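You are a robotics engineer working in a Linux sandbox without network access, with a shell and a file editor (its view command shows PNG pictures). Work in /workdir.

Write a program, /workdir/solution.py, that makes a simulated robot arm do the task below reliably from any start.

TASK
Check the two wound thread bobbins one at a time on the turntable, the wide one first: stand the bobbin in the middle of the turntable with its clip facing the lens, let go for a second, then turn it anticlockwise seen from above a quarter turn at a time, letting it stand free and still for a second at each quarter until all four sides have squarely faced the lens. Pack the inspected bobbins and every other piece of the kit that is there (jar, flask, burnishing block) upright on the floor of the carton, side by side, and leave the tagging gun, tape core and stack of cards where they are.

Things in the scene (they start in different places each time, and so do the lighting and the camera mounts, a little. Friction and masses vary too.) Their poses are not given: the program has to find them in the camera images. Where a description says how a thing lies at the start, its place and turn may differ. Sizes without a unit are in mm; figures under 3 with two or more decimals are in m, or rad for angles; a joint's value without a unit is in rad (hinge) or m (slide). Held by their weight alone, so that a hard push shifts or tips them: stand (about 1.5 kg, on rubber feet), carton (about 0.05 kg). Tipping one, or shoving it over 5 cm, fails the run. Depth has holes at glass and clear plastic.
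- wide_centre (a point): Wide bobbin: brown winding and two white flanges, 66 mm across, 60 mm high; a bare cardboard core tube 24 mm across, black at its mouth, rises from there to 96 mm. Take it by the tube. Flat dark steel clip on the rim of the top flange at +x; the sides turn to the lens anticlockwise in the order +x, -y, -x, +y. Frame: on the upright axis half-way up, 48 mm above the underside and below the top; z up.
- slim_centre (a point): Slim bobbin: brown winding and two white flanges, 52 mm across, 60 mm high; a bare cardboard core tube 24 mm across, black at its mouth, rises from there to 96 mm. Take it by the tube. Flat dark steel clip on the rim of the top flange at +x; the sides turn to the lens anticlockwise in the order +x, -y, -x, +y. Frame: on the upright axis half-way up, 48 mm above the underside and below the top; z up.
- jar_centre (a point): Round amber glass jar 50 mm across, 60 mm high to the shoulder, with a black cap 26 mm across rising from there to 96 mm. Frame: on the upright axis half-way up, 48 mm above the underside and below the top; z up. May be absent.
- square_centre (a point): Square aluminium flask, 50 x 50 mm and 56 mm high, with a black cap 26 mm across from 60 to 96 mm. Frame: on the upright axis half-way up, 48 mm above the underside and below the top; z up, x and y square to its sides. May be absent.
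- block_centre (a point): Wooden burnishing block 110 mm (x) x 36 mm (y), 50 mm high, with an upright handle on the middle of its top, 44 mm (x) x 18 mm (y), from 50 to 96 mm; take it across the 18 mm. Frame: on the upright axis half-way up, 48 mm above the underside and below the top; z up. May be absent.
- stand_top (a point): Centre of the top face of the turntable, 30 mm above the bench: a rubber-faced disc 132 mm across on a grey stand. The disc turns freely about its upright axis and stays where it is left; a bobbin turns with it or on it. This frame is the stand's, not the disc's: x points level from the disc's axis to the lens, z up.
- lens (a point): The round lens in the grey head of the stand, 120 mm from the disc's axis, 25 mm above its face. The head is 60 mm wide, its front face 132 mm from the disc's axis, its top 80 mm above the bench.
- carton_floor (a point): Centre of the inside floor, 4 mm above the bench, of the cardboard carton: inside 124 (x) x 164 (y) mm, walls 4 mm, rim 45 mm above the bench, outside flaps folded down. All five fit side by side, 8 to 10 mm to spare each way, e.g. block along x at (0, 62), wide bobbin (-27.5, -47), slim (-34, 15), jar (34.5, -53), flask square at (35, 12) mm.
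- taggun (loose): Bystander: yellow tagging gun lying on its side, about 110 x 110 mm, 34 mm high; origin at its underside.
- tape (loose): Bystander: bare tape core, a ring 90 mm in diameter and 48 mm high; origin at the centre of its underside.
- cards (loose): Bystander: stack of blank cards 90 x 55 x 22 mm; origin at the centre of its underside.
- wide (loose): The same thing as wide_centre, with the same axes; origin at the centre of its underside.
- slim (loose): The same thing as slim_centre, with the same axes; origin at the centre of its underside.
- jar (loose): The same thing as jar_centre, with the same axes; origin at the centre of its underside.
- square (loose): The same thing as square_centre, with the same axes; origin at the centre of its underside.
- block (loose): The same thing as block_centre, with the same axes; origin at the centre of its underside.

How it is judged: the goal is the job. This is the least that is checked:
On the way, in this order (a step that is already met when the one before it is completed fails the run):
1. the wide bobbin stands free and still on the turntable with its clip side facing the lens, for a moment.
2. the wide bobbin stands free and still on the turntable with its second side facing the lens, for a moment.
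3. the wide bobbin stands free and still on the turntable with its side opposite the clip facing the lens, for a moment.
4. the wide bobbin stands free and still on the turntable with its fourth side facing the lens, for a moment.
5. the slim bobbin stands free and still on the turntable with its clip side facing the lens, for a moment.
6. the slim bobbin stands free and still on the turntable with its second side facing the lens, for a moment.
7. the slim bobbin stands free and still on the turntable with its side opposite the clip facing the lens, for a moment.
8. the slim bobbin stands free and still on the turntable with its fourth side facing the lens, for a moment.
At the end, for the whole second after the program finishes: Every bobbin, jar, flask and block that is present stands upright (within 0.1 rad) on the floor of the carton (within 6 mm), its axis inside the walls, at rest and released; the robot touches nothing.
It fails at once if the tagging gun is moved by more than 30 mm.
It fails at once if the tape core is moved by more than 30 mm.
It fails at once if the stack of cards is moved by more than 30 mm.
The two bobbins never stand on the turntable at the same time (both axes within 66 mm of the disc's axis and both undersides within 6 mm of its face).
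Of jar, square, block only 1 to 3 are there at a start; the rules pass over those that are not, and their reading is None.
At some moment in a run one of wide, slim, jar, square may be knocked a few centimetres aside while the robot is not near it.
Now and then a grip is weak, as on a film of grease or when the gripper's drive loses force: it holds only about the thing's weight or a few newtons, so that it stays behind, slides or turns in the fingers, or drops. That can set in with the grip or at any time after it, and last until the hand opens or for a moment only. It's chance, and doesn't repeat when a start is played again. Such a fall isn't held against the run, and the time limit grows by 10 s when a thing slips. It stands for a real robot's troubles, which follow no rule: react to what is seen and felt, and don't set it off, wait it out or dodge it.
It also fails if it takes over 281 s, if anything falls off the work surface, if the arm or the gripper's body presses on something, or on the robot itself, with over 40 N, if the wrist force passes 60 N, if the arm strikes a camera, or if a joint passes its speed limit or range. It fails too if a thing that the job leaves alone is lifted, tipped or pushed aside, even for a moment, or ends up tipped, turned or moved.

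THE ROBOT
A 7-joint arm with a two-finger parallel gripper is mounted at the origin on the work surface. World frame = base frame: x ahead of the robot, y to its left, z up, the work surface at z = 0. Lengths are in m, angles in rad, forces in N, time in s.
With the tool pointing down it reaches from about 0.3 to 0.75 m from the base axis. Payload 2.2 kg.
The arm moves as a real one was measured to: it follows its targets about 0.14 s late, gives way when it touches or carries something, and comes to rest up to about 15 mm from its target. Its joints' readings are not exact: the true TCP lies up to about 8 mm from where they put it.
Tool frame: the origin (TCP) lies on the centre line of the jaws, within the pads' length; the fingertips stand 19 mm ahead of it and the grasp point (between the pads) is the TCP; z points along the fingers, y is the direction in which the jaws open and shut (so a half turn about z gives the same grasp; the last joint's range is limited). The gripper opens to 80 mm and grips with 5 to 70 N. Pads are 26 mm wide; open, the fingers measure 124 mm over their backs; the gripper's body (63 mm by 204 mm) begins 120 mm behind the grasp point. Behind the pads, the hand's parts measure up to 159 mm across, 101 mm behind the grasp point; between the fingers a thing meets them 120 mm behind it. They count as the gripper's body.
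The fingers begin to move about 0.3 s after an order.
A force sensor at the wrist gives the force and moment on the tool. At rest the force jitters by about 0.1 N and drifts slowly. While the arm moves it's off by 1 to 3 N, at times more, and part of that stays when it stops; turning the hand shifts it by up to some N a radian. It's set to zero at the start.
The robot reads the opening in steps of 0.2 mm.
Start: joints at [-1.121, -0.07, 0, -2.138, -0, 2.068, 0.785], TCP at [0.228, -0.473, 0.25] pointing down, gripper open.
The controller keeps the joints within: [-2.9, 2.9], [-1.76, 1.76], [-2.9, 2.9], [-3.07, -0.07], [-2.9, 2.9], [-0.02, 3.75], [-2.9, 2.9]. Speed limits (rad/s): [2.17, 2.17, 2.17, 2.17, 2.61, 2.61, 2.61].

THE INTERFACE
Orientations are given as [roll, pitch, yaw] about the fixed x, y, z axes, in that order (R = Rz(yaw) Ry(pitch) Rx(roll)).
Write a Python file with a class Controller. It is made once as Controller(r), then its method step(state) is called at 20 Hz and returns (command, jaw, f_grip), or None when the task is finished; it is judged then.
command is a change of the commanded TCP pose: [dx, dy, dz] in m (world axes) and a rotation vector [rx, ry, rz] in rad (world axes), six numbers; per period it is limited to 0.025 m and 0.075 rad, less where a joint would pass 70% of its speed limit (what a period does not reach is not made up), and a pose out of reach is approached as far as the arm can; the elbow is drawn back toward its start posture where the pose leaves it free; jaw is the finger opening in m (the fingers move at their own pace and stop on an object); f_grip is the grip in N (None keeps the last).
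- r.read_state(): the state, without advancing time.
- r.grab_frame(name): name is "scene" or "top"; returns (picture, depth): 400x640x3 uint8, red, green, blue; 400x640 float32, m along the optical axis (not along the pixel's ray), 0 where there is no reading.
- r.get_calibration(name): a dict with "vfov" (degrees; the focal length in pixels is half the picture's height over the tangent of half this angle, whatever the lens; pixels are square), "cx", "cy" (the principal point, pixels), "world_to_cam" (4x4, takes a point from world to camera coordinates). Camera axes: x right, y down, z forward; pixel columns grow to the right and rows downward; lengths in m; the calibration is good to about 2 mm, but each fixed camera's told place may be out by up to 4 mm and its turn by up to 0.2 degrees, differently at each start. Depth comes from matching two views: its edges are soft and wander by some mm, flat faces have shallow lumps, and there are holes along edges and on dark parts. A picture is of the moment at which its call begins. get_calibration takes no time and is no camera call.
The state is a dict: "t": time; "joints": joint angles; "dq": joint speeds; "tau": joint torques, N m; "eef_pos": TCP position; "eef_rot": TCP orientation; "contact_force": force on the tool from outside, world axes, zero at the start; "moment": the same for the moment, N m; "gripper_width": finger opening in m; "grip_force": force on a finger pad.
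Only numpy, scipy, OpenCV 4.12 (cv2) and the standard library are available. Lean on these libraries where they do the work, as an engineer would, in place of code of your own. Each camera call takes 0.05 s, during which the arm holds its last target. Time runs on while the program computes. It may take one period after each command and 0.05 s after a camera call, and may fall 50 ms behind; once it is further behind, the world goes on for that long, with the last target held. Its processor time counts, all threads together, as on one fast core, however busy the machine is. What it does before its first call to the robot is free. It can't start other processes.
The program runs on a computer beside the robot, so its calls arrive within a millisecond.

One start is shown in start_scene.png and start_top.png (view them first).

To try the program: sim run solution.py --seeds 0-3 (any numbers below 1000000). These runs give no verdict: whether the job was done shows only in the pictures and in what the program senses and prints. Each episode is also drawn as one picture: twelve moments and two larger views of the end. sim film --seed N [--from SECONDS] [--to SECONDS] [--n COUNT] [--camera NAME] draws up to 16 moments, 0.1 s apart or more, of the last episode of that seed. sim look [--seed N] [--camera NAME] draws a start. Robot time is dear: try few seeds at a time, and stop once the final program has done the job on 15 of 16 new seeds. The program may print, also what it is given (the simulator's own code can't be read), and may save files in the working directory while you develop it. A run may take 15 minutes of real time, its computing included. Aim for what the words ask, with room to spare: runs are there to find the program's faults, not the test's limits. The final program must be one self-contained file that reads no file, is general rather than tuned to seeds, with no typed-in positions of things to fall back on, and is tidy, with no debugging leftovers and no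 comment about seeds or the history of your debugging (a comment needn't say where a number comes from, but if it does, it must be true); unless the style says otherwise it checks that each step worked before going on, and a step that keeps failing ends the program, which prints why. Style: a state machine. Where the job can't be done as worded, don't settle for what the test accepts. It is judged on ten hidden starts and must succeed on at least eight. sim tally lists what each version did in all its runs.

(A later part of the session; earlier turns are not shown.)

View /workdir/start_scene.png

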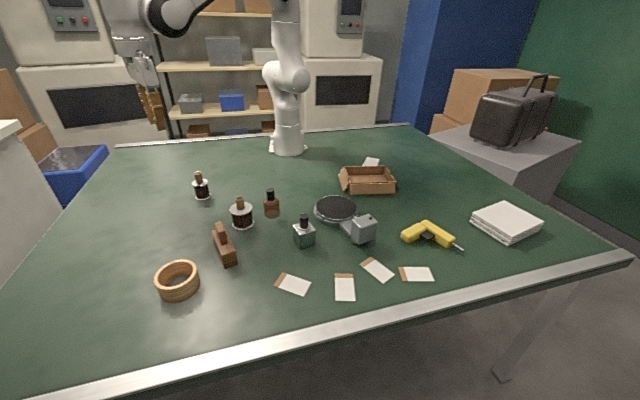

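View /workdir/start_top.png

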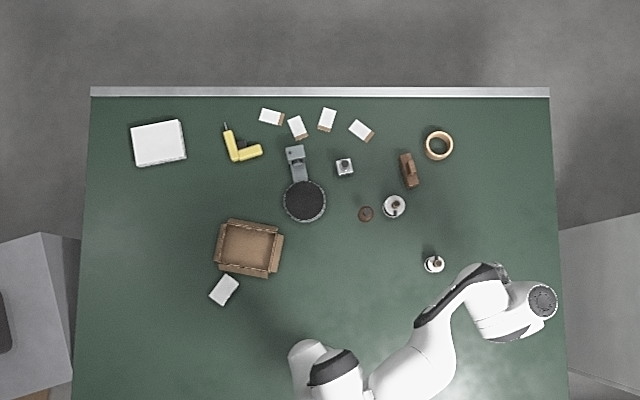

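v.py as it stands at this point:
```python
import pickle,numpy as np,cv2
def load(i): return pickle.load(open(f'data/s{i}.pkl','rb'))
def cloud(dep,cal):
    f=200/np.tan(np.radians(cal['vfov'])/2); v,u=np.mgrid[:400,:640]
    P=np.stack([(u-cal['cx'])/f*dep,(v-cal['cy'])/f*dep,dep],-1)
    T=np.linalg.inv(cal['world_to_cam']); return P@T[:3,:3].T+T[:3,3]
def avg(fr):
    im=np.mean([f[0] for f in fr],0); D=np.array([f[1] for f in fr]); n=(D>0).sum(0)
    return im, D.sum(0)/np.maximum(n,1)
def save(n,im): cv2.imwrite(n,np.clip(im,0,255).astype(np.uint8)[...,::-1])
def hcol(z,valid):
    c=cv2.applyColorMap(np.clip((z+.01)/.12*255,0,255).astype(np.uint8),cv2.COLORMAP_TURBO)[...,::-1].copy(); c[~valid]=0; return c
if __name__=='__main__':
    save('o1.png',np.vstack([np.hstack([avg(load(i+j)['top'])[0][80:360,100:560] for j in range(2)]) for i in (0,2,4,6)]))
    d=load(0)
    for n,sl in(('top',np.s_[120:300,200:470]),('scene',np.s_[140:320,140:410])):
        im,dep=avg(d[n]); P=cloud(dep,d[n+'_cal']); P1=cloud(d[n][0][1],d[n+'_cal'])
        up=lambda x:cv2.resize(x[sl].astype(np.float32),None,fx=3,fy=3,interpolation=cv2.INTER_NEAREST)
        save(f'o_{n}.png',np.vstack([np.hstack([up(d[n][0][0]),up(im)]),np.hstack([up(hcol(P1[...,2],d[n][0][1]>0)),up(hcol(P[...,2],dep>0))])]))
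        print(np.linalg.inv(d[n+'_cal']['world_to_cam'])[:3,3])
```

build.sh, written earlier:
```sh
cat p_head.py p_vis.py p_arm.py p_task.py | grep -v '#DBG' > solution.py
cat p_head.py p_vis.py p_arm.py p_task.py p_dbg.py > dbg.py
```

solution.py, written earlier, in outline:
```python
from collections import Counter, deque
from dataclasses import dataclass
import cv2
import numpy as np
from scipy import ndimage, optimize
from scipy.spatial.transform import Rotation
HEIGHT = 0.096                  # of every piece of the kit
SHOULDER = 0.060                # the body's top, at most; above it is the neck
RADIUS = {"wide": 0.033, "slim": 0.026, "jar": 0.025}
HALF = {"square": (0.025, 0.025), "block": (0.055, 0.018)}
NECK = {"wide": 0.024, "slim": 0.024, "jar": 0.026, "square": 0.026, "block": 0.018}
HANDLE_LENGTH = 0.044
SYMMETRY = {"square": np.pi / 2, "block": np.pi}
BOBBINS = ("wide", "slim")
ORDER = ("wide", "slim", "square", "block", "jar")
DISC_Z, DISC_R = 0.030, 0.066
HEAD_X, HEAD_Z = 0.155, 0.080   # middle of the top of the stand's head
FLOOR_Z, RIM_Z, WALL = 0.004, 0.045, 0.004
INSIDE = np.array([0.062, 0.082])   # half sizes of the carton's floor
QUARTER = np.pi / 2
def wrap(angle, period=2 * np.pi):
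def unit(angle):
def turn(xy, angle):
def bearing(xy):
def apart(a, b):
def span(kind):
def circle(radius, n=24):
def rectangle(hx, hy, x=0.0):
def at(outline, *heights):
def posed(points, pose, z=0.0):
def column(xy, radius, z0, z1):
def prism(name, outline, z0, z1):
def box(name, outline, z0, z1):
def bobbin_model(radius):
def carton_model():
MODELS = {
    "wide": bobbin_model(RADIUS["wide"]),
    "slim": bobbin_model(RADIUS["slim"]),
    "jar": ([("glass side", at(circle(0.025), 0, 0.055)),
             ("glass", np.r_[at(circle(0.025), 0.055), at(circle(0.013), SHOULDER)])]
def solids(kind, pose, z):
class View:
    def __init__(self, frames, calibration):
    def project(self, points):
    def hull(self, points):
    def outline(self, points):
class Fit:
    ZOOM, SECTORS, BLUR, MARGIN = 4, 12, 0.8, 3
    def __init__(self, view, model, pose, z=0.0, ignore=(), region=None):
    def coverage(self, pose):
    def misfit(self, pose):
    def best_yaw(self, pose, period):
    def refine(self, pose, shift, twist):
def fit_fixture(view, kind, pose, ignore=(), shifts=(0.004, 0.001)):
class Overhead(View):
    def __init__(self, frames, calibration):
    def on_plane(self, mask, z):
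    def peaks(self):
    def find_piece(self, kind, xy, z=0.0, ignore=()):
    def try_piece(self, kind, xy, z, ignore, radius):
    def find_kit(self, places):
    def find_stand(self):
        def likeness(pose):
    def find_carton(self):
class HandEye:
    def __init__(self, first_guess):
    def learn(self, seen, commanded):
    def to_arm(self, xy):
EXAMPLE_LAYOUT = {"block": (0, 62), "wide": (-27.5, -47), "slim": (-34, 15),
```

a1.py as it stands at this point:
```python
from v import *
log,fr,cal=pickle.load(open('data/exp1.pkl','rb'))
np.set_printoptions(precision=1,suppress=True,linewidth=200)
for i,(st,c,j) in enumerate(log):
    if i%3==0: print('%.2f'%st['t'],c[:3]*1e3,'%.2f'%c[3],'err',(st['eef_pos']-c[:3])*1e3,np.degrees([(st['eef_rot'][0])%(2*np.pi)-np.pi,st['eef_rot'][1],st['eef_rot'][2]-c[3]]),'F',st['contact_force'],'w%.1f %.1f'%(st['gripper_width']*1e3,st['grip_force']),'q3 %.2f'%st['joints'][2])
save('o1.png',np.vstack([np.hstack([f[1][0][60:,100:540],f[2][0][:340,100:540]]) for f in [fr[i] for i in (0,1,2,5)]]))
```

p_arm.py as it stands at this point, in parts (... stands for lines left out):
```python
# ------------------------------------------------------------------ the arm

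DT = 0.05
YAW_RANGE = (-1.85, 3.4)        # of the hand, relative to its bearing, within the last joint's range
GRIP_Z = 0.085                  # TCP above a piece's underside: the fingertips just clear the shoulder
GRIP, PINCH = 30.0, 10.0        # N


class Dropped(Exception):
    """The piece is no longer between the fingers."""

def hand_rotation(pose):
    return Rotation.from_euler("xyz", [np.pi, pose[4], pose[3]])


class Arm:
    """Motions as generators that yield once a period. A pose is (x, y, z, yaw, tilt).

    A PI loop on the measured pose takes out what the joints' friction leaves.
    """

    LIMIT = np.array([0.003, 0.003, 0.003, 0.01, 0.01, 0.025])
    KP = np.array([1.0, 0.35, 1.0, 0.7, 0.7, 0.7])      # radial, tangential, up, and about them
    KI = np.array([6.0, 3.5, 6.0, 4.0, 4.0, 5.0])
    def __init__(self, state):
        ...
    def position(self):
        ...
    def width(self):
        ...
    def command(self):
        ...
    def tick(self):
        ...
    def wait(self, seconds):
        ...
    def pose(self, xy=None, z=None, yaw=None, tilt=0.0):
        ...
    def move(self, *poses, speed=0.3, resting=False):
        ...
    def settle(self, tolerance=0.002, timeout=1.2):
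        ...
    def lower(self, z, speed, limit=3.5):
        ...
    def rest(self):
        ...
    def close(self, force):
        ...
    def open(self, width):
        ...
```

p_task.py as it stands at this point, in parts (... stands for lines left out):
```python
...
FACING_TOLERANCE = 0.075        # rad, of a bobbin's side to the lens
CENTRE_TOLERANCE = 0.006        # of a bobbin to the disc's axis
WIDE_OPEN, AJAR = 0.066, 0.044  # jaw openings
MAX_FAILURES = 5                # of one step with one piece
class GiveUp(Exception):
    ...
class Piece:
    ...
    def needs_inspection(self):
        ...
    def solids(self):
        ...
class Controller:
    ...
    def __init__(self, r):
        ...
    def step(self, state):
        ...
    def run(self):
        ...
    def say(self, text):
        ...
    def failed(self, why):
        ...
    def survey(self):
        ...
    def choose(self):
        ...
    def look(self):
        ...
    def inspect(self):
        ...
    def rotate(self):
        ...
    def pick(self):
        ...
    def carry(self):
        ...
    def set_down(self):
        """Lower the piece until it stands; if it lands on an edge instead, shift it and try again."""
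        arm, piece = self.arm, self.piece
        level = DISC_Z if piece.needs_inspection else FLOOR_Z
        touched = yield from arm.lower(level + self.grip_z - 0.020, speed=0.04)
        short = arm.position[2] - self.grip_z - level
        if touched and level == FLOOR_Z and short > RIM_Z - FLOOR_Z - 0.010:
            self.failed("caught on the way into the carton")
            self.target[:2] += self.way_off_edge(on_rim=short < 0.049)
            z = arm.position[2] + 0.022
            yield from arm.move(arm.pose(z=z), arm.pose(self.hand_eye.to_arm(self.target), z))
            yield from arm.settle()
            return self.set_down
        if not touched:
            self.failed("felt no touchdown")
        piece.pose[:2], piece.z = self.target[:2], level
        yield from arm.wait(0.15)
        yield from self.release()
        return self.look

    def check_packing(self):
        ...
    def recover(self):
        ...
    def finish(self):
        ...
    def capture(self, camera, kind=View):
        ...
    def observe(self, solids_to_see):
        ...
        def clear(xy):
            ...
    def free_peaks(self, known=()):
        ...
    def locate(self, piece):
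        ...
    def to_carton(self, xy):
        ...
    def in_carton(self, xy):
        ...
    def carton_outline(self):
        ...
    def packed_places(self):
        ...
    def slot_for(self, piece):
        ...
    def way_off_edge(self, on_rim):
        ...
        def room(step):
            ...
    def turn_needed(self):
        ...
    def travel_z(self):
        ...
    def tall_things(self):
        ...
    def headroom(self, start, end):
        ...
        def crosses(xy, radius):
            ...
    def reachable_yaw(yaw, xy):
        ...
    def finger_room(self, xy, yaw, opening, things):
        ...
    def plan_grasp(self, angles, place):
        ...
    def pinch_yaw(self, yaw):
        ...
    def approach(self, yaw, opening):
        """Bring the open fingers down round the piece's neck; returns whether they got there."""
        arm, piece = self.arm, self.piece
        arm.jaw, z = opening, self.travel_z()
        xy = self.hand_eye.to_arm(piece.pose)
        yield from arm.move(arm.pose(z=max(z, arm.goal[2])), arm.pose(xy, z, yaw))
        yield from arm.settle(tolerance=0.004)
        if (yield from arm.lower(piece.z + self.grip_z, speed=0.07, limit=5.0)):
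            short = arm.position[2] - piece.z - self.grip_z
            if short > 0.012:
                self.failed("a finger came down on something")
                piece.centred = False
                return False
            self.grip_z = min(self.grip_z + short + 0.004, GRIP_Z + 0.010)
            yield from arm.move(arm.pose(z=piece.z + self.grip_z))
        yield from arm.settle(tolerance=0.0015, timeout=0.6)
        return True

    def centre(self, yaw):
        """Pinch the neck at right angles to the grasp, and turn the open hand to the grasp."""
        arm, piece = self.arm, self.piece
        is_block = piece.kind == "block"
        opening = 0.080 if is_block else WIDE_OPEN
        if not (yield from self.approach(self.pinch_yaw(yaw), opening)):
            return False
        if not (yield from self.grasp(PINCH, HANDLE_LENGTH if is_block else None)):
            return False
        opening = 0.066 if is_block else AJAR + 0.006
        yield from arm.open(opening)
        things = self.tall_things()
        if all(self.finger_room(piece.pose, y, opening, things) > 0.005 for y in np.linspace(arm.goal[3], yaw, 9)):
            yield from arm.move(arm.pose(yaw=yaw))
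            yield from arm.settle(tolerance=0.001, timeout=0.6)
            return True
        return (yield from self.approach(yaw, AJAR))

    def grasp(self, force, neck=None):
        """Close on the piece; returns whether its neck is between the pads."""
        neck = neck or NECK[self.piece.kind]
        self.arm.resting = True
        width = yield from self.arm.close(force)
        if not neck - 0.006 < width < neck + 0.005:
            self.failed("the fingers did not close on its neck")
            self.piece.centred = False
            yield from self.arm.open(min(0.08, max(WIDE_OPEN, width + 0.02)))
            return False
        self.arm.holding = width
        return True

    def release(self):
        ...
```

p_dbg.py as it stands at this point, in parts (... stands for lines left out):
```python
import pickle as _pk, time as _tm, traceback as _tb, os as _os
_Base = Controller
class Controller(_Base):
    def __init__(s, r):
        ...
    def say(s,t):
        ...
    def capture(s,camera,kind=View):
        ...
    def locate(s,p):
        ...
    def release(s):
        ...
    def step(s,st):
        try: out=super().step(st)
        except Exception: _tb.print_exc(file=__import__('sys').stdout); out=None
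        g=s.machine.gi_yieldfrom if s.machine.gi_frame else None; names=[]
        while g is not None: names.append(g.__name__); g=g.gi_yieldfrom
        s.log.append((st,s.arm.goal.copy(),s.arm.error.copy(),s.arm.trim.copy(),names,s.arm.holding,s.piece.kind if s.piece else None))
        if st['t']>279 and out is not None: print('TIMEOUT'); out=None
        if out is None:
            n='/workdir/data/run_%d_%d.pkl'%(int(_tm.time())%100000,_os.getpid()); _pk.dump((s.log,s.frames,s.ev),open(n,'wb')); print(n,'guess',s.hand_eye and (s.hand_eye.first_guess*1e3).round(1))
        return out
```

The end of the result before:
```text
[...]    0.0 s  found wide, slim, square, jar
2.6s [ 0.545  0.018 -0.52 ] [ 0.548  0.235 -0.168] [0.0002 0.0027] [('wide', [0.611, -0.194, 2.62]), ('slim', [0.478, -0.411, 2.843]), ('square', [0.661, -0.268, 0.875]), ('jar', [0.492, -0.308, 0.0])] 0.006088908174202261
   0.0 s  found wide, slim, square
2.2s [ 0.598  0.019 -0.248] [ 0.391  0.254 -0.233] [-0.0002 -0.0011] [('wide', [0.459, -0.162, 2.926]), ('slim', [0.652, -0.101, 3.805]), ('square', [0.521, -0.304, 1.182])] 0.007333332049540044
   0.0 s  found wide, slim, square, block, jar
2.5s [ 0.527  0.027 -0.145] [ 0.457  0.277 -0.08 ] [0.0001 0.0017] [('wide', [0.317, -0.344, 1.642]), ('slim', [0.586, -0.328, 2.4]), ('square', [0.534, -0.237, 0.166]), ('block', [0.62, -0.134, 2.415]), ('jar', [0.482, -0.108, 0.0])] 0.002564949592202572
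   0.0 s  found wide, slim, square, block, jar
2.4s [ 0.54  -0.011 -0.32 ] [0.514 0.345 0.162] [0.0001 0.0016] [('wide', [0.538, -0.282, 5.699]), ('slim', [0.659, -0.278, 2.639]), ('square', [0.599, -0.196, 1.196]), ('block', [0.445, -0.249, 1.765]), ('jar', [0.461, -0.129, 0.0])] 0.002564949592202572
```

```bash
cd /workdir; time sim run dbg.py --seeds 0
```

```text
seed 0: ran (51.95 s, 0.7 s of it while the program computed)
  peaks (forces smoothed over 0.04 s; joint_speed as a share of its limit): {'wrist_N': 8.79, 'joint_speed': 0.7}
  printed:
       0.1 s  found wide, slim, square, block, jar
       1.0 s    loc wide True [ 635.2 -281.7] z0.0 d [0.1 0.2] -0.9deg
       9.8 s  wide: slipped out of the fingers
      11.7 s    loc wide True [ 633.1 -281.9] z0.0 d [3.6 3.2] 61.1deg
      26.2 s    loc wide True [564.3   3.9] z0.03 d [-3.5 -0.2] -0.6deg off [-2.1 -0.4] track [0.5 0.8] yaw 0.83 dz 4.5
      26.4 s  wide: side 1 shown, +0.6 deg and 3.5 mm off
      33.9 s    loc wide True [563.9   4.7] z0.03 d [-0.4  0.8] 2.4deg off [-2.3  0.1] track [-0.5  1.4] yaw 2.43 dz -1.1
      34.1 s  wide: side 2 shown, -2.4 deg and 3.9 mm off
      41.5 s    loc wide True [563.3   3.2] z0.03 d [-0.6 -1.5] 2.6deg off [-2.6  0.3] track [-0.9 -1.1] yaw 3.28 dz -1.1
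      41.6 s  wide: side 3 shown, -2.6 deg and 4.6 mm off
      49.5 s    loc wide False [563.3   3.2] z0.03 d [0. 0.] 0.0deg off [-2.9 -0.7] track [-0.5 -0.7] yaw 3.27 dz -0.8
      49.5 s  wide: not found standing
      49.8 s    loc wide False [563.3   3.2] z0.03 d [0. 0.] 0.0deg off [-2.9 -0.7] track [-0.5 -0.7] yaw 3.27 dz -0.8
      49.8 s  wide: not found standing
      50.0 s    loc wide False [563.3   3.2] z0.03 d [0. 0.] 0.0deg off [-2.9 -0.7] track [-0.5 -0.7] yaw 3.27 dz -0.8
      50.0 s  wide: not found standing
      50.3 s    loc wide False [563.3   3.2] z0.03 d [0. 0.] 0.0deg off [-2.9 -0.7] track [-0.5 -0.7] yaw 3.27 dz -0.8
      50.3 s  wide: not found standing
      50.5 s    loc wide False [563.3   3.2] z0.03 d [0. 0.] 0.0deg off [-2.9 -0.7] track [-0.5 -0.7] yaw 3.27 dz -0.8
      50.5 s  wide: not found standing
      50.5 s  giving up: wide: not found standing (5 times)
    /workdir/data/run_24326_7531.pkl guess [-6.2 -1.5]
seed 0 drawn, picture: /workdir/pics/film_11_0.png
1 run

real	3m25.247s
user	0m0.087s
sys	0m0.030s
```

```bash
cd /workdir; cat > an.py <<'E'
import pickle,sys,glob,os,numpy as np,cv2
from v import save,hcol
def run(n=None):
    f=sorted(glob.glob('data/run_*.pkl'),key=os.path.getmtime)[-1] if n is None else glob.glob(f'data/run_{n}*.pkl')[0]
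    return pickle.load(open(f,'rb'))
def dump(log,a,b,k=1):
    np.set_printoptions(precision=1,suppress=True,linewidth=220)
    for st,g,e,tr,nm,h,p in log[::k]:
        if a<=st['t']<=b: print('%.2f'%st['t'],st['eef_pos']*1e3,'y%.2f'%g[3],'e',e[:3]*1e3,'F',st['contact_force'],'w%.1f %.1f'%(st['gripper_width']*1e3,st['grip_force']),'.'.join(nm[:-1] if nm[-1:]==['tick'] else nm))
def plot(log,a,b,name='o1.png',rows=3):
    H=np.full((400*rows,1600,3),255,np.uint8); T=(b-a)/rows
    for r in range(rows):
        L=[l for l in log if a+r*T<=l[0]['t']<a+(r+1)*T]; y0=400*r+130; X=[(l[0]['t']-a-r*T)/T*1600 for l in L]
        pl=lambda ys,c,w=1:cv2.polylines(H,[np.array(list(zip(X,ys)),np.int32)],False,c,w)
        for m in range(-4,5,2): cv2.line(H,(0,y0+m*15),(1600,y0+m*15),(210,210,210))
        k=0
        for i,l in enumerate(L):
            if i==0 or l[4][:3]!=L[i-1][4][:3]:
                k+=1; cv2.line(H,(int(X[i]),y0-120),(int(X[i]),y0+260),(200,200,200)); cv2.putText(H,'%.1f '%l[0]['t']+[n for n in l[4] if n!='tick'][-1] if l[4] else '',(int(X[i]),y0-115+(k%4)*11),0,.35,(0,0,0))
        for c,co in enumerate([(255,0,0),(0,160,0),(0,0,255)]): pl([y0-np.clip(l[2][c]*15e3,-90,90) for l in L],co)
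        pl([y0+170-l[0]['contact_force'][2]*8 for l in L],(0,0,0)); pl([y0+265-l[0]['eef_pos'][2]*700 for l in L],(200,0,200)); pl([y0+265-l[0]['gripper_width']*1000 for l in L],(255,140,0)); pl([y0+265-l[0]['grip_force']*2 for l in L],(0,180,180))
    save(name,H)
E
python3 -c "
from an import *
import solution as S
log,fr,ev=run()
dump(log,7.6,10.2,2); plot(log,0,50)
ims=[]
for t,c,rgb,dep,cal in fr:
    if c=='top' and t<49.7:
        V=S.Overhead([(rgb,dep)],cal); ims.append(np.vstack([rgb[90:300,220:450],hcol(V.height,V.area)[90:300,220:450]]))
print([p.round(3) for p in V.peaks()])
save('o2.png',np.hstack(ims))
"
```

View /workdir/o1.png

View /workdir/o2.png

```text
7.64 [ 630.4 -281.    85.3] y-0.03 e [-1.4 -2.2 -0.3] F [-6.8 -1.9  0.3] w50.0 0.4 pick.centre.move
7.74 [ 629.7 -282.    85.3] y0.08 e [-0.7 -1.2 -0.3] F [-7.9 -1.7  0.9] w50.0 0.4 pick.centre.move
7.84 [ 629.3 -282.7   85.3] y0.18 e [-0.2 -0.5 -0.3] F [-7.8 -2.9  1.3] w50.0 0.5 pick.centre.move
7.94 [ 629.1 -283.1   85.3] y0.27 e [-0.1 -0.2 -0.3] F [-9.3 -3.6  1.6] w50.0 0.5 pick.centre.move
8.04 [ 629.1 -283.1   85.3] y0.33 e [-0.  -0.1 -0.3] F [-9.4 -4.4  0.8] w50.0 0.6 pick.centre.move
8.14 [ 629.  -283.2   85.3] y0.38 e [ 0.  -0.1 -0.3] F [-10.3  -5.6   1.3] w50.0 0.6 pick.centre.move
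8.24 [ 628.9 -283.2   85.3] y0.40 e [ 0.2  0.  -0.3] F [-10.1  -5.9   1.9] w50.0 0.7 pick.centre.move
8.34 [ 628.9 -283.3   85.3] y0.40 e [ 0.2  0.  -0.3] F [-10.5  -6.7   2.3] w50.0 0.7 pick.centre.settle.wait
8.44 [ 628.9 -283.2   85.3] y0.40 e [ 0.2  0.  -0.3] F [-10.6  -6.6   1.5] w50.0 0.8 pick.centre.settle.wait
8.54 [ 628.8 -283.3   85.3] y0.40 e [ 0.2  0.1 -0.3] F [-9.9 -6.1  1.6] w50.0 0.8 pick.grasp.close
8.64 [ 628.7 -283.5   85.3] y0.40 e [ 0.3  0.3 -0.3] F [-9.9 -5.7  1.7] w50.0 0.8 pick.grasp.close
8.74 [ 628.6 -283.7   85.2] y0.40 e [ 0.4  0.5 -0.2] F [-9.4 -5.1  2.1] w50.0 1.0 pick.grasp.close
8.84 [ 628.5 -283.7   85. ] y0.40 e [ 0.5  0.5 -0. ] F [-9.2 -5.2  3.5] w50.0 1.8 pick.grasp.close
8.94 [ 628.4 -284.4   84.9] y0.40 e [0.7 1.2 0.1] F [-9.3 -6.4  4.9] w43.9 2.5 pick.grasp.close
9.04 [ 628.  -285.4   84.8] y0.40 e [1.  2.2 0.2] F [-10.1  -6.4   3.2] w34.3 1.2 pick.grasp.close
9.14 [ 627.8 -284.9   84.4] y0.40 e [1.2 1.7 0.6] F [-10.6  -4.3   5.4] w24.3 3.7 pick.grasp.close
9.24 [ 627.8 -284.7   84.3] y0.40 e [1.2 1.5 0.7] F [-9.7 -5.6  5. ] w21.2 21.4 pick.grasp.close
9.34 [ 627.8 -284.7   84.3] y0.40 e [1.3 1.5 0.7] F [-9.  -5.7  4.9] w21.4 20.4 carry.move
9.44 [ 627.8 -284.7   84.4] y0.40 e [1.2 1.5 0.6] F [-9.4 -6.1  3.1] w21.4 20.3 carry.move
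9.54 [ 628.  -284.7   85.2] y0.40 e [1.  1.5 4.5] F [-9.4 -6.1 -2.4] w21.2 19.7 carry.move
9.64 [ 627.6 -284.7   90. ] y0.40 e [ 1.4  1.5 15.1] F [-8.5 -7.3 -4.3] w21.0 20.4 carry.move
9.74 [ 627.8 -284.8  105.9] y0.40 e [ 1.3  1.6 22.8] F [-9.9 -6.1 -4.8] w19.8 20.4 carry.move
9.84 [ 629.5 -285.1  133.4] y0.40 e [-0.5  1.9 22.3] F [-9.7 -5.7 -0.4] w7.0 0.0 recover.open
9.94 [ 631.8 -285.4  163.8] y0.40 e [-2.8  2.1 17. ] F [-9.5 -5.3  2.3] w0.9 0.0 recover.open
10.04 [ 631.1 -284.4  176.1] y0.40 e [ -1.9   0.2 -17.2] F [-10.1  -5.2   2. ] w0.5 0.0 recover.open
10.14 [ 628.5 -283.2  172.8] y0.40 e [  0.8  -1.  -14. ] F [-9.3 -5.2 -0.4] w0.5 0.0 recover.open
[array([ 0.7, -0.2,  0.1], dtype=float32), array([ 0.5, -0.3,  0.1], dtype=float32), array([ 0.4, -0.1,  0.1], dtype=float32), array([ 0.4, -0.4,  0.1], dtype=float32), array([ 0.7, -0.1,  0.1], dtype=float32)]
```

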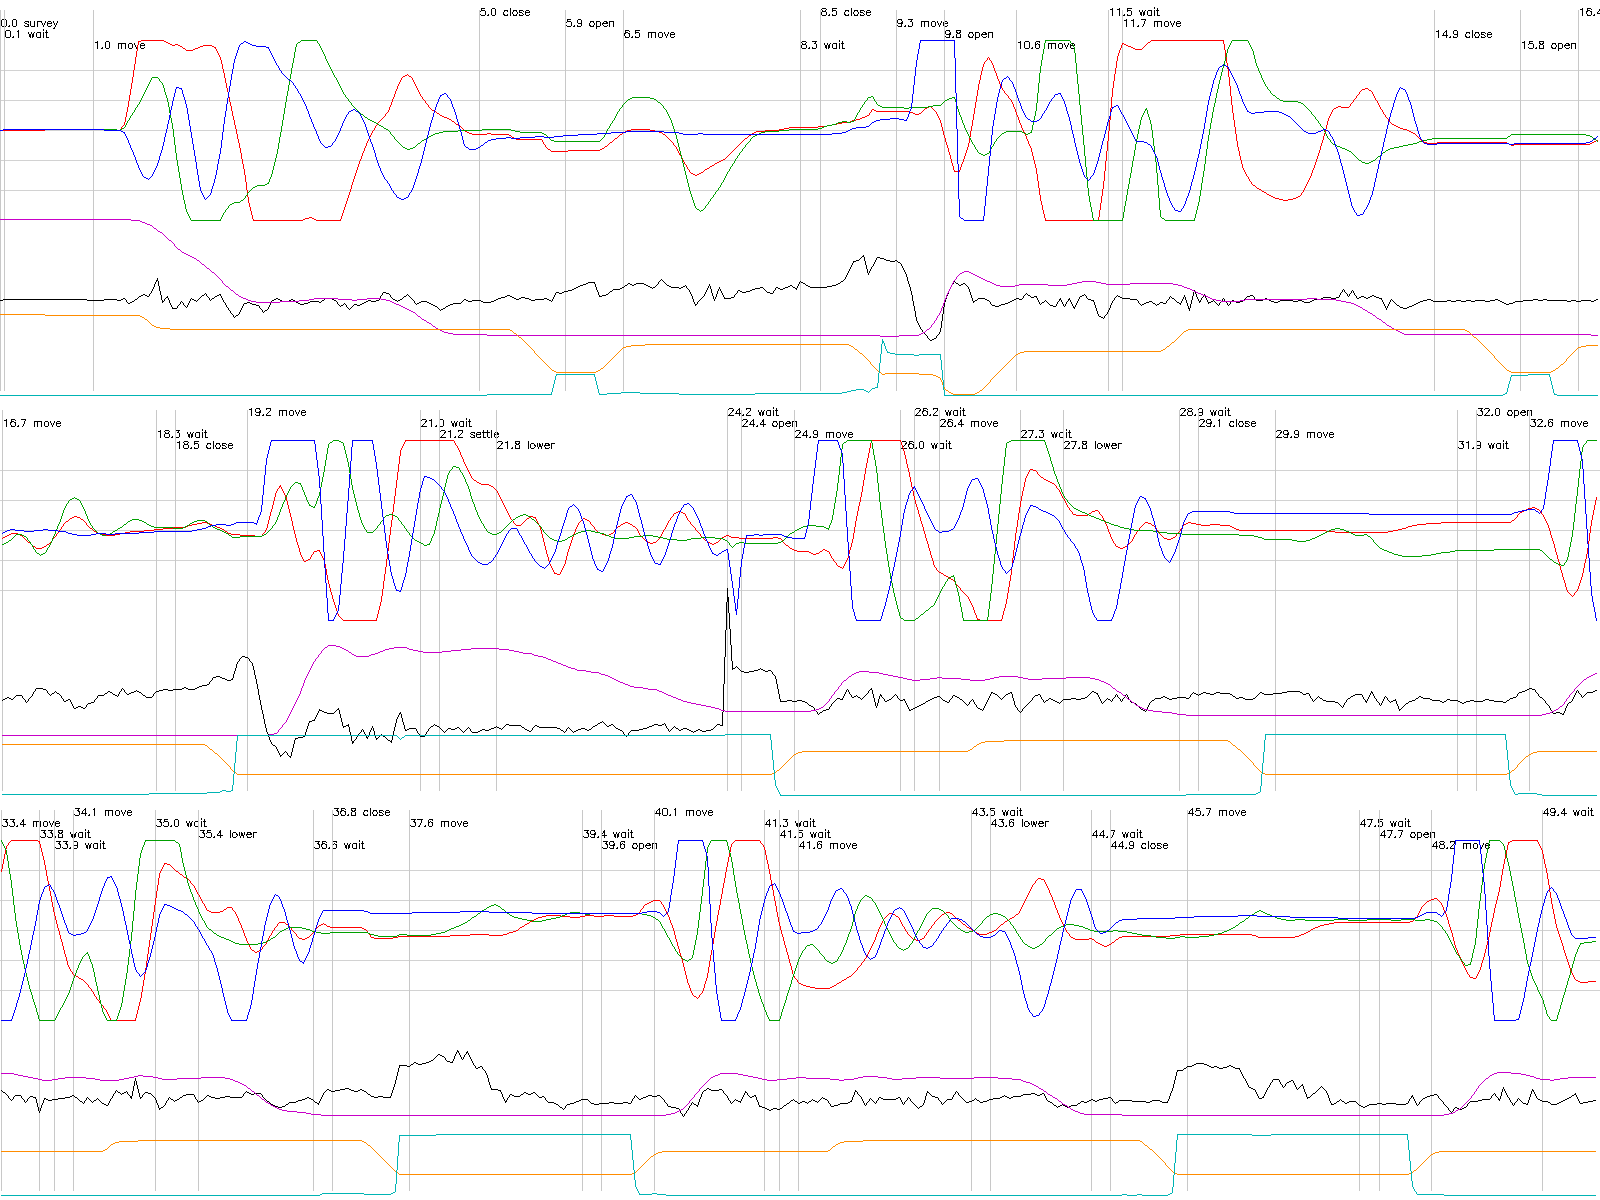

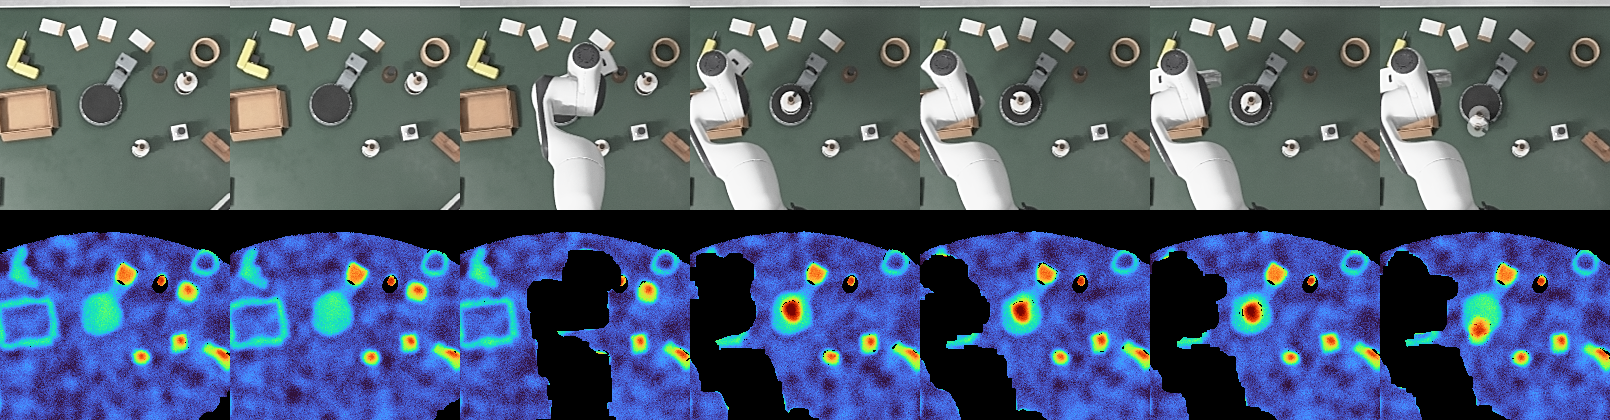

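```bash
cd /workdir; time sim film --seed 0 --from 47.6 --to 51.5 --n 12
```

```text
picture: /workdir/pics/part_0_0.png

real	0m3.997s
user	0m0.096s
sys	0m0.019s
```

View /workdir/pics/part_0_0.png

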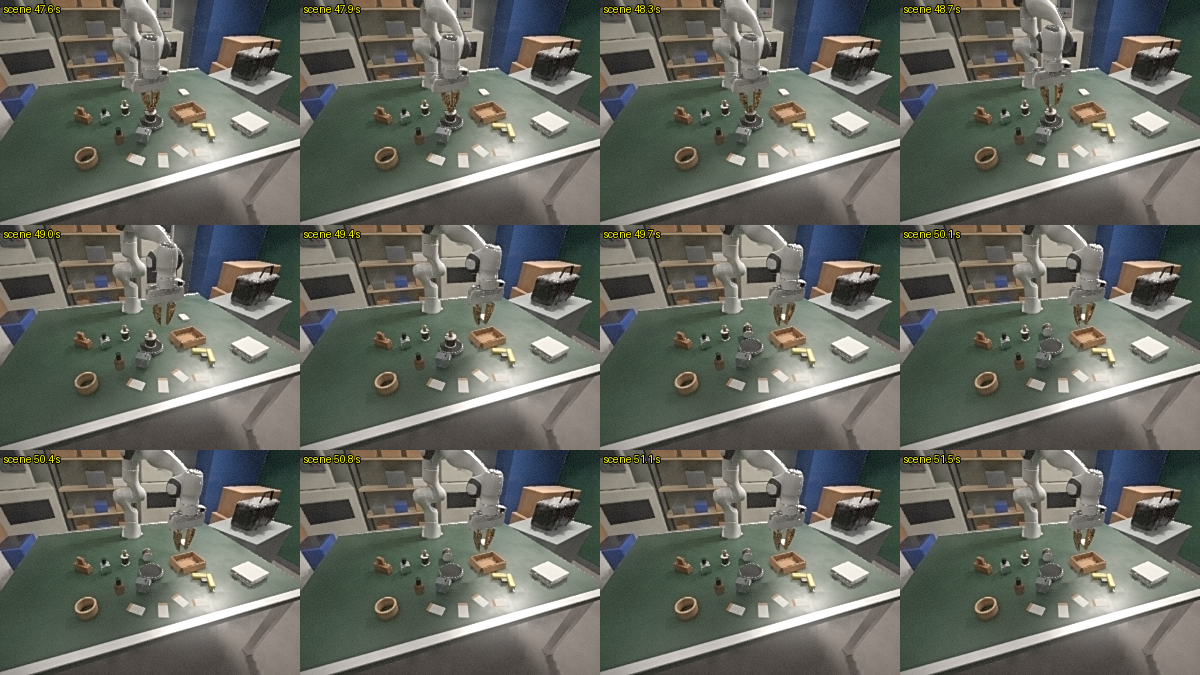

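```bash
cd /workdir; python3 -c "
from an import *
log,fr,ev=run()
dump(log,18.9,20,3); dump(log,23.8,24.9,2)
for l in log:
    if 31.0<l[0]['t']<33 and int(l[0]['t']*20)%3==0: print(round(l[0]['t'],2),np.degrees(l[1][3]-l[0]['eef_rot'][2]).round(2),l[0]['gripper_width'],l[4])
dump(log,49.0,49.5,2)
"
cat > ed.py <<'E'
def sub(f,a,b):
    s=open(f).read(); assert s.count(a)==1,(f,a,s.count(a)); open(f,'w').write(s.replace(a,b))
E
python3 - <<'E'
from ed import sub
sub('p_arm.py','KP = np.array([1.0, 0.35, 1.0,','KP = np.array([0.9, 0.35, 0.3,')
sub('p_arm.py','KI = np.array([6.0, 3.5, 6.0,','KI = np.array([5.5, 3.5, 3.5,')
sub('p_arm.py','GRIP_Z = 0.085                  # TCP above a piece\'s underside: the fingertips just clear the shoulder','GRIP_Z = 0.093                  # TCP above a piece\'s underside, until the shoulder has been felt')
sub('p_task.py','''            short = arm.position[2] - piece.z - self.grip_z
            if short > 0.012:
                self.failed("a finger came down on something")
                piece.centred = False
                return False
            self.grip_z = min(self.grip_z + short + 0.004, GRIP_Z + 0.010)
            yield from arm.move(arm.pose(z=piece.z + self.grip_z))
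''','''            if arm.position[2] - piece.z - self.grip_z > 0.008:
                self.failed("a finger came down on something")
                piece.centred = False
                return False
            yield from arm.move(arm.pose(z=arm.position[2] + 0.004))
''')
sub('p_task.py','''        things = self.tall_things()
        if all(''','''        if self.grip_z == GRIP_Z and piece.kind == "wide":
            yield from self.feel_shoulder()
        things = self.tall_things()
        if all(''')
sub('p_task.py','''    def grasp(self''','''    def feel_shoulder(self):
        """Touch the flange with the fingertips, to learn how low the hand can grip."""
        arm, piece = self.arm, self.piece
        if (yield from arm.lower(piece.z + GRIP_Z - 0.026, speed=0.02, limit=2.5)):
            self.grip_z = arm.position[2] - piece.z + 0.008
        self.say(f"  grip_z {self.grip_z*1e3:.1f}")  #DBG
        yield from arm.move(arm.pose(z=piece.z + self.grip_z))

    def grasp(self''')
sub('p_task.py','speed=0.04)','speed=0.035)')
sub('p_dbg.py',"s.log.append((st,","st['wall']=_tm.time()\n        s.log.append((st,")
E
sh build.sh; time sim run dbg.py --seeds 2-4
```

```text
19.04 [ 627.2 -283.1   84.7] y1.90 e [-0.2 -0.3  0.3] F [ -2.3 -16.    2.4] w29.4 1.9 pick.grasp.close
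19.19 [ 627.3 -282.9   84.5] y1.90 e [-0.4 -0.5  0.5] F [ -4.9 -14.6   5.4] w20.6 29.9 pick.grasp.close
19.34 [ 627.4 -283.    84.6] y1.90 e [-0.4 -0.4  0.4] F [ -4.1 -15.    2.4] w20.6 29.8 carry.move
19.49 [ 625.7 -283.5   85.8] y1.90 e [ 1.3  0.1 10.4] F [ -3.9 -15.9  -5.5] w20.5 29.9 carry.move
19.64 [ 624.6 -285.5  103.7] y1.90 e [ 2.3  2.1 25. ] F [ -4.7 -15.   -6.5] w20.5 29.9 carry.move
19.79 [ 628.5 -286.5  146.5] y1.88 e [-1.6  3.1 22.3] F [ -4.4 -16.3  -4.6] w20.5 29.9 carry.move
19.94 [ 627.6 -281.3  190.3] y1.80 e [-1.4  1.5  8.7] F [ -5.  -17.6  -2.5] w20.5 29.9 carry.move
23.84 [561.    3.3 132.1] y0.83 e [ 0.7 -0.7  1.8] F [-9.2 -9.6 -3.7] w20.1 30.0 set_down.lower
23.94 [561.8   3.2 129.1] y0.83 e [-0.2 -0.5  0.8] F [-9.  -9.6 -3.7] w20.1 30.0 set_down.lower
24.04 [562.5   3.1 126.8] y0.83 e [-0.8 -0.5 -1. ] F [-9.9 -9.3 -3.8] w20.1 30.0 set_down.lower
24.14 [562.4   3.2 123.6] y0.83 e [-0.8 -0.5 -1.7] F [-9.5 -9.5 -3. ] w20.1 30.0 set_down.lower
24.24 [562.    3.4 119.2] y0.83 e [-0.4 -0.8 -1.3] F [-14.1  -8.1  14. ] w20.1 30.0 set_down.wait
24.34 [562.2   3.5 119.5] y0.83 e [-0.5 -0.9 -5.6] F [-12.5  -9.8   4.1] w20.1 30.0 set_down.wait
24.44 [562.2   3.5 119.5] y0.83 e [-0.5 -0.9 -0.3] F [-12.   -9.8   3.5] w20.1 30.0 set_down.release.release.open
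24.54 [562.2   3.5 119.5] y0.83 e [-0.5 -0.9 -0.3] F [-12.2  -9.5   3.6] w20.1 30.0 set_down.release.release.open
24.64 [562.2   3.5 119.5] y0.83 e [-0.5 -0.9 -0.3] F [-12.5  -9.3   3.6] w20.1 30.0 set_down.release.release.open
24.74 [562.2   3.5 119.5] y0.83 e [-0.5 -0.9 -0.3] F [-12.   -9.7   3. ] w22.6 5.0 set_down.release.release.open
24.84 [562.5   3.2 119.6] y0.83 e [-0.9 -0.6 -0.4] F [-9.1 -9.6 -0.1] w31.0 0.0 set_down.release.release.open
31.05 12.69 0.020475 ['rotate', 'move', 'tick']
31.2 11.38 0.020475 ['rotate', 'move', 'tick']
31.35 9.38 0.020475 ['rotate', 'move', 'tick']
31.5 6.8 0.020475 ['rotate', 'move', 'tick']
31.65 3.79 0.020475 ['rotate', 'move', 'tick']
31.8 0.64 0.020475 ['rotate', 'move', 'tick']
31.95 -0.66 0.020475 ['rotate', 'settle', 'wait', 'tick']
32.1 -0.72 0.020475 ['rotate', 'release', 'release', 'open']
32.25 -0.71 0.020475 ['rotate', 'release', 'release', 'open']
32.4 -0.71 0.02275 ['rotate', 'release', 'release', 'open']
32.55 -0.7 0.036225 ['rotate', 'release', 'release', 'open']
32.7 -0.39 0.043575 ['look', 'observe', 'move', 'tick']
32.85 -0.16 0.043925 ['look', 'observe', 'move', 'tick']
49.00 [561.1  72.3 175.3] y3.27 e [ 4.2  5.7 -8.3] F [  7.4 -16.1   1.6] w43.9 0.0 look.observe.move
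49.10 [560.2 108.3 174.1] y3.27 e [ 7.1  2.8 -7.1] F [  6.6 -13.2  -0.7] w43.9 0.0 look.observe.move
49.20 [560.7 142.3 171.7] y3.27 e [ 8.3 -0.7 -4.7] F [ 4.6 -8.8 -0.4] w43.9 0.0 look.observe.move
49.30 [562.8 168.7 168.6] y3.27 e [ 7.6 -3.2 -1.6] F [ 6.1 -9.4  1.3] w43.9 0.0 look.observe.move
49.40 [566.  184.3 165.5] y3.27 e [ 5.2 -4.6  1.5] F [  5.3 -11.5  -0.2] w43.9 0.0 look.observe.wait
49.50 [569.5 189.8 164.1] y3.27 e [ 1.9 -6.8  2.9] F [  5.5 -11.5  -0.6] w43.9 0.0 look.observe.wait
seed 2: ran (216.98 s, 1.08 s of it while the program computed)
  peaks (forces smoothed over 0.04 s; joint_speed as a share of its limit): {'wrist_N': 13.83, 'joint_speed': 0.57}
  printed:
       0.1 s  found wide, slim, square, block, jar
       0.9 s    loc wide True [ 675.2 -249.1] z0.0 d [-0.1 -0.1] 1.5deg
       7.3 s    grip_z 92.9
      18.5 s    loc wide True [434.5  85. ] z0.03 d [5.7 5.2] 0.7deg off [-7.2 -4.2] track [0.4 1.2] yaw 1.20 dz -2.9
      18.5 s  wide: side 1 is not yet squarely before the lens
      25.2 s    loc wide True [429.7  79.9] z0.03 d [0.9 0. ] -2.5deg off [-7.3 -4.2] track [ 0.7 -0. ] yaw 1.14 dz -3.9
      25.5 s  wide: side 1 shown, +2.5 deg and 0.9 mm off
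      33.4 s    loc wide True [425.1  74.8] z0.03 d [-4.6 -5. ] 4.0deg off [-1.8 -0.8] track [ 0.9 -1.6] yaw 2.76 dz -2.3
      33.4 s  wide: side 2 is not yet squarely before the lens
      40.1 s    loc wide True [426.9  77.8] z0.03 d [-1.8 -2. ] -2.7deg off [-2.8 -0.1] track [0.8 1. ] yaw 2.73 dz -3.6
      40.3 s  wide: side 2 shown, +2.7 deg and 2.7 mm off
      48.0 s    loc wide True [427.4  74.9] z0.03 d [ 0.5 -2.9] 3.4deg off [-3.3  1.4] track [2.  0.8] yaw 3.52 dz -2.1
      48.3 s  wide: side 3 shown, -3.4 deg and 5.1 mm off
      55.9 s    loc wide True [428.3  73. ] z0.03 d [ 0.9 -1.9] -1.4deg off [-3.   0.5] track [2.3 0.1] yaw 3.56 dz -2.8
      55.9 s  wide: side 4 is not yet squarely before the lens
      62.6 s    loc wide True [429.9  80.1] z0.03 d [1.1 0.3] 2.0deg off [-4.4  0.2] track [0.9 1.7] yaw 3.57 dz -3.8
      62.8 s  wide: side 4 shown, -2.0 deg and 1.2 mm off
      72.9 s    loc wide True [414.  365.5] z0.004 d [ 0.9 -3. ] 1.6deg off [-5.   2.4] track [0.2 1.1] yaw 3.55 dz -1.4 carton [ 441.4  403.2 -222.1]
      72.9 s    gap -0.4 of 2.6
      72.9 s  wide: moving it up to make room
      80.2 s    loc wide True [404.4 361.6] z0.004 d [-1.3 -2.1] -3.4deg off [-4.3  3.3] track [-0.9 -0. ] yaw 3.55 dz -1.0 carton [ 441.4  403.  -220.4]
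      80.2 s    gap 3.1 of 2.6
      80.2 s  wide: packed
      80.5 s    loc slim True [ 557.8 -407.6] z0.0 d [-0.   0.1] -2.7deg
      97.7 s    loc slim True [424.1  75.6] z0.03 d [-4.7 -4.2] -0.2deg off [0.9 2.6] track [ 0.5 -0.5] yaw 0.33 dz -3.7
      97.7 s  slim: side 1 is not yet squarely before the lens
     104.9 s    loc slim True [429.4  78.7] z0.03 d [ 0.6 -1.1] 3.3deg off [-2.6  1.6] track [1.5 1.1] yaw 0.40 dz -2.0
     105.2 s  slim: side 1 shown, -3.3 deg and 1.3 mm off
     112.7 s    loc slim True [433.3  69.3] z0.03 d [ 3.9 -9.4] -0.9deg off [-4.9  3.6] track [ 2.4 -5.5] yaw 1.91 dz -2.1
     112.7 s  slim: side 2 is not yet squarely before the lens
     120.0 s    loc slim True [427.6  82.8] z0.03 d [-1.2  3. ] -0.2deg off [-2.  -2.3] track [0.4 0.6] yaw 1.92 dz -2.1
     120.3 s  slim: side 2 shown, +0.2 deg and 3.2 mm off
     127.9 s    loc slim True [428.1  77.1] z0.03 d [ 0.5 -5.6] 5.1deg off [-2.7  1.2] track [ 1.2 -4.3] yaw 3.47 dz -2.1
     127.9 s  slim: side 3 is not yet squarely before the lens
     133.9 s    loc slim True [429.9  74.7] z0.03 d [ 1.8 -2.5] -2.7deg off [-4.3  0.2] track [ 0.8 -2.2] yaw 3.31 dz -1.9
     134.2 s  slim: side 3 shown, +2.7 deg and 5.3 mm off
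     141.9 s    loc slim True [430.7  75.1] z0.03 d [0.8 0.4] -0.4deg off [-4.2  0.8] track [0.1 1.3] yaw 3.52 dz -3.3
     142.2 s  slim: side 4 shown, +0.4 deg and 5.1 mm off
     153.6 s    loc slim True [412.6 424.8] z0.004 d [-1.1  1.7] -0.7deg off [-3.2  1.4] track [0.3 1. ] yaw 3.94 dz -0.3 carton [ 441.4  403.3 -222. ]
     153.6 s    gap 2.7 of 3.0
     153.6 s  slim: packed
     153.9 s    loc square True [577.5 -96.7] z0.0 d [-26.9  33.6] 1.1deg
     170.6 s    loc square True [476.1 404.3] z0.004 d [ 4.2 -0.8] 1.2deg off [-8.5  3.1] track [-0.1  1.2] yaw 2.39 dz 1.4 carton [ 441.4  403.3 -222.5]
     170.6 s    gap 2.3 of 2.7
     170.6 s  square: packed
     171.0 s    loc block True [ 466.8 -231.7] z0.0 d [-0.7 -0. ] 0.1deg
     188.6 s    loc block True [453.5 462.5] z0.004 d [-1.5 -0.6] 0.3deg off [-4.6  2.9] track [-0.2  0.2] yaw -0.22 dz 1.4 carton [ 441.4  403.3 -222.5]
     188.6 s    gap 2.9 of 2.7
     188.6 s  block: packed
     188.9 s    loc jar True [ 353.  -352.5] z0.0 d [-0.  -0.2] 0.0deg
     198.5 s  jar: slipped out of the fingers
     200.3 s    loc jar True [ 355.4 -351.7] z0.0 d [3.1 1.5] -22.5deg
     215.1 s    loc jar True [465.5 347.2] z0.004 d [2.5 2.6] -22.5deg off [-7.7 -0.3] track [0.9 0.3] yaw 0.49 dz 1.3 carton [ 441.2  403.6 -220.9]
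     215.1 s  jar: packed
     215.4 s  done
    /workdir/data/run_25059_9902.pkl guess [-2.  -0.2]
seed 3: ran (152.47 s, 0.87 s of it while the program computed)
  peaks (forces smoothed over 0.04 s; joint_speed as a share of its limit): {'wrist_N': 10.85, 'joint_speed': 0.7}
  printed:
       0.1 s  found wide, slim, square
       0.8 s    loc wide True [ 463.7 -416.2] z0.0 d [0.2 0.4] 0.9deg
       6.7 s    grip_z 91.6
      17.2 s    loc wide True [432.3 -47.1] z0.03 d [ 4.3 -8.6] -1.9deg off [-2.1  8.1] track [ 0.5 -1. ] yaw -0.98 dz -2.3
      17.2 s  wide: side 1 is not yet squarely before the lens
      24.1 s    loc wide True [428.6 -40.2] z0.03 d [ 0.6 -1.8] 1.2deg off [-1.9  8.4] track [ 0.8 -1.3] yaw -0.92 dz -4.1
      24.3 s  wide: side 1 shown, -1.2 deg and 1.9 mm off
      31.9 s    loc wide True [430.6 -39.8] z0.03 d [2.1 0.4] 4.8deg off [-3.1  3.2] track [ 1.  -4.6] yaw 0.60 dz -1.9
      31.9 s  wide: side 2 is not yet squarely before the lens
      37.4 s    loc wide True [429.2 -38.4] z0.03 d [-1.5  1.4] -2.9deg off [0.2 4.6] track [ 1.1 -0.5] yaw 0.47 dz -3.7
      37.6 s  wide: side 2 shown, +2.9 deg and 1.2 mm off
      45.3 s    loc wide True [425.5 -35.6] z0.03 d [-3.7  2.8] 4.9deg off [1.2 3.9] track [-0.8  0.7] yaw 2.02 dz -2.1
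      45.3 s  wide: side 3 is not yet squarely before the lens
      50.7 s    loc wide True [425.5 -35.8] z0.03 d [-0.  -0.2] -1.7deg off [-0.7  5.9] track [0.4 0.1] yaw 1.97 dz -3.6
      50.9 s  wide: side 3 shown, +1.7 deg and 3.6 mm off
      58.5 s    loc wide True [426.9 -39.3] z0.03 d [ 1.5 -3.5] -7.6deg off [-1.6  4.2] track [ 0.9 -5. ] yaw 3.20 dz -2.2
      58.5 s  wide: side 4 is not yet squarely before the lens
      64.6 s    loc wide True [426.5 -39.2] z0.03 d [-0.4  0.1] 3.5deg off [-0.2  4.1] track [ 0.6 -1.2] yaw 3.23 dz -1.9
      64.8 s  wide: side 4 shown, -3.5 deg and 1.6 mm off
      75.4 s    loc wide True [377.5 329.2] z0.004 d [ 2.5 -3.3] -0.3deg off [-1.2  6.6] track [ 0.7 -0.3] yaw 2.80 dz -1.5 carton [ 396.1  362.5 -169.3]
      75.4 s    gap 7.3 of 7.3
      75.4 s  wide: packed
      75.7 s    loc slim True [ 628.7 -107.3] z0.0 d [ 0.1 -0.1] 0.4deg
      92.5 s    loc slim True [430.7 -37.6] z0.03 d [2.8 0.8] 3.2deg off [-3.5  4. ] track [ 0.5 -0.7] yaw 3.25 dz -1.9
      92.7 s  slim: side 1 shown, -3.2 deg and 2.9 mm off
     100.4 s    loc slim True [428.2 -35.3] z0.03 d [-2.6  2.3] 3.1deg off [2.  3.3] track [0.9 0.3] yaw 3.26 dz -0.9
     100.7 s  slim: side 2 shown, -3.1 deg and 3.1 mm off
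     108.4 s    loc slim True [425.2 -37.4] z0.03 d [-3.  -2.1] 0.8deg off [1.6 4.5] track [-0.3 -2.7] yaw 3.27 dz -1.2
     108.7 s  slim: side 3 shown, -0.8 deg and 2.9 mm off
     116.5 s    loc slim True [425.9 -38.8] z0.03 d [ 0.7 -1.4] -4.8deg off [-1.1  3.9] track [ 0.3 -2.5] yaw 3.31 dz -1.4
     116.5 s  slim: side 4 is not yet squarely before the lens
     121.8 s    loc slim True [425.6 -39. ] z0.03 d [-0.2 -0.3] 1.6deg off [-0.3  3.8] track [ 0.3 -1.4] yaw 3.18 dz -1.7
     122.1 s  slim: side 4 shown, -1.6 deg and 2.4 mm off
     133.3 s    loc slim True [376.2 409.3] z0.004 d [1.2 0.2] -2.5deg off [-1.4  5.1] track [0.4 0.2] yaw 3.25 dz -0.9 carton [ 396.4  362.7 -168.8]
     133.3 s    gap 6.9 of 7.3
     133.3 s  slim: packed
     133.6 s    loc square True [ 493.4 -123.4] z0.0 d [-5.1 45.5] 10.7deg
     150.6 s    loc square True [432.5 387. ] z0.004 d [ 0.9 -3.3] -0.7deg off [-0.6  7.4] track [ 1.2 -0.6] yaw 0.48 dz 1.3 carton [ 396.3  362.7 -169.9]
     150.6 s  square: packed
     150.9 s  done
    /workdir/data/run_24844_9904.pkl guess [1.7 0.4]
seed 4: ran (155.87 s, 0.88 s of it while the program computed)
  peaks (forces smoothed over 0.04 s; joint_speed as a share of its limit): {'wrist_N': 11.25, 'joint_speed': 0.53}
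  printed:
       0.1 s  found wide, slim, square, jar
       0.8 s    loc wide True [ 610.5 -194.6] z0.0 d [-0.3 -0.3] -1.1deg
       7.1 s    grip_z 91.8
      18.3 s    loc wide True [534.2  17.5] z0.03 d [-10.8  -1.4] 1.9deg off [10.7  5. ] track [0.2 1. ] yaw 3.41 dz -0.2
      18.3 s  wide: side 1 is not yet squarely before the lens
      25.1 s    loc wide True [545.6  19.3] z0.03 d [0.7 0.5] 0.6deg off [10.2  5. ] track [0.4 0.6] yaw 3.37 dz -2.4
      25.3 s  wide: side 1 shown, -0.6 deg and 0.8 mm off
      33.3 s    loc wide True [542.8  21.3] z0.03 d [-2.7  2. ] -2.2deg off [8.1 5.3] track [-5.   2.3] yaw 3.31 dz -1.9
      33.5 s  wide: side 2 shown, +2.2 deg and 3.2 mm off
      41.4 s    loc wide True [539.2  18.8] z0.03 d [-3.6 -2.5] 0.9deg off [8.2 5.9] track [-5.  -1.7] yaw 3.36 dz -1.5
      41.7 s  wide: side 3 shown, -0.9 deg and 5.7 mm off
      49.6 s    loc wide True [540.9  15.6] z0.03 d [ 1.7 -3.2] 1.2deg off [6.  6.5] track [-1.5 -1.9] yaw 3.31 dz -1.8
      49.8 s  wide: side 4 shown, -1.2 deg and 5.1 mm off
      59.2 s    loc wide True [527.5 222.2] z0.004 d [ 1.4 -0.9] -0.1deg off [7.8 5.8] track [ 1.2 -0.2] yaw 3.25 dz -1.8 carton [ 548.3  234.8 -159.9]
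      59.2 s    gap 4.6 of 6.1
      59.2 s  wide: packed
      59.5 s    loc slim True [ 477.8 -411.4] z0.0 d [0.  0.5] 2.7deg
      77.3 s    loc slim True [549.2  22.7] z0.03 d [4.3 3.8] 3.8deg off [5.5 1.8] track [0.6 0.3] yaw 3.31 dz -0.4
      77.7 s  slim: side 1 shown, -3.8 deg and 5.8 mm off
      85.2 s    loc slim True [545.5  24.2] z0.03 d [-3.7  1.5] -3.2deg off [8.4 5.5] track [-3.8  2.3] yaw 3.40 dz -2.7
      85.5 s  slim: side 2 shown, +3.2 deg and 5.4 mm off
      93.5 s    loc slim True [541.3  27.5] z0.03 d [-4.3  3.3] -0.1deg off [7.6 5.2] track [-5.1  3.7] yaw 3.38 dz -2.3
      93.5 s  slim: side 3 is not yet squarely before the lens
     100.4 s    loc slim True [544.6  18.9] z0.03 d [-0.3  0. ] -1.2deg off [9.4 5.1] track [0.7 0.3] yaw 3.40 dz -1.2
     100.7 s  slim: side 3 shown, +1.2 deg and 0.3 mm off
     108.7 s    loc slim True [542.9  17.9] z0.03 d [-1.6 -1. ] 3.4deg off [8.1 6.5] track [-2.   0.6] yaw 3.34 dz -2.0
     109.0 s  slim: side 4 shown, -3.4 deg and 2.2 mm off
     120.0 s    loc slim True [529.1 286.6] z0.004 d [ 1.4 -1.4] -1.3deg off [5.8 7.5] track [ 1.  -0.1] yaw 3.79 dz -0.7 carton [ 548.5  235.1 -159.7]
     120.0 s    gap 4.5 of 4.5
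     120.0 s  slim: packed
     120.3 s    loc square True [ 660.7 -268.1] z0.0 d [-0.   0.5] -0.7deg
     138.0 s    loc square True [583.1 270.8] z0.004 d [-2.5 -3.5] -1.9deg off [9.8 9.2] track [ 0.6 -0.7] yaw 0.25 dz -1.4 carton [ 548.6  234.9 -161.3]
     138.0 s    gap 4.0 of 4.6
     138.0 s  square: packed
     138.4 s    loc jar True [ 491.8 -307.8] z0.0 d [-0. -0.] 0.0deg
     154.1 s    loc jar True [578.4 179.9] z0.004 d [6.3 1.6] 0.0deg off [3.3 4.1] track [ 1.  -1.1] yaw 1.75 dz 0.5 carton [ 548.2  235.  -165.8]
     154.1 s  jar: packed
     154.4 s  done
    /workdir/data/run_24847_9905.pkl guess [-0.3  2.6]
seed 2 drawn, picture: /workdir/pics/film_14_2.png
seed 3 drawn, picture: /workdir/pics/film_14_3.png
seed 4 drawn, picture: /workdir/pics/film_14_4.png
3 run

real	10m24.159s
user	0m0.103s
sys	0m0.013s
```

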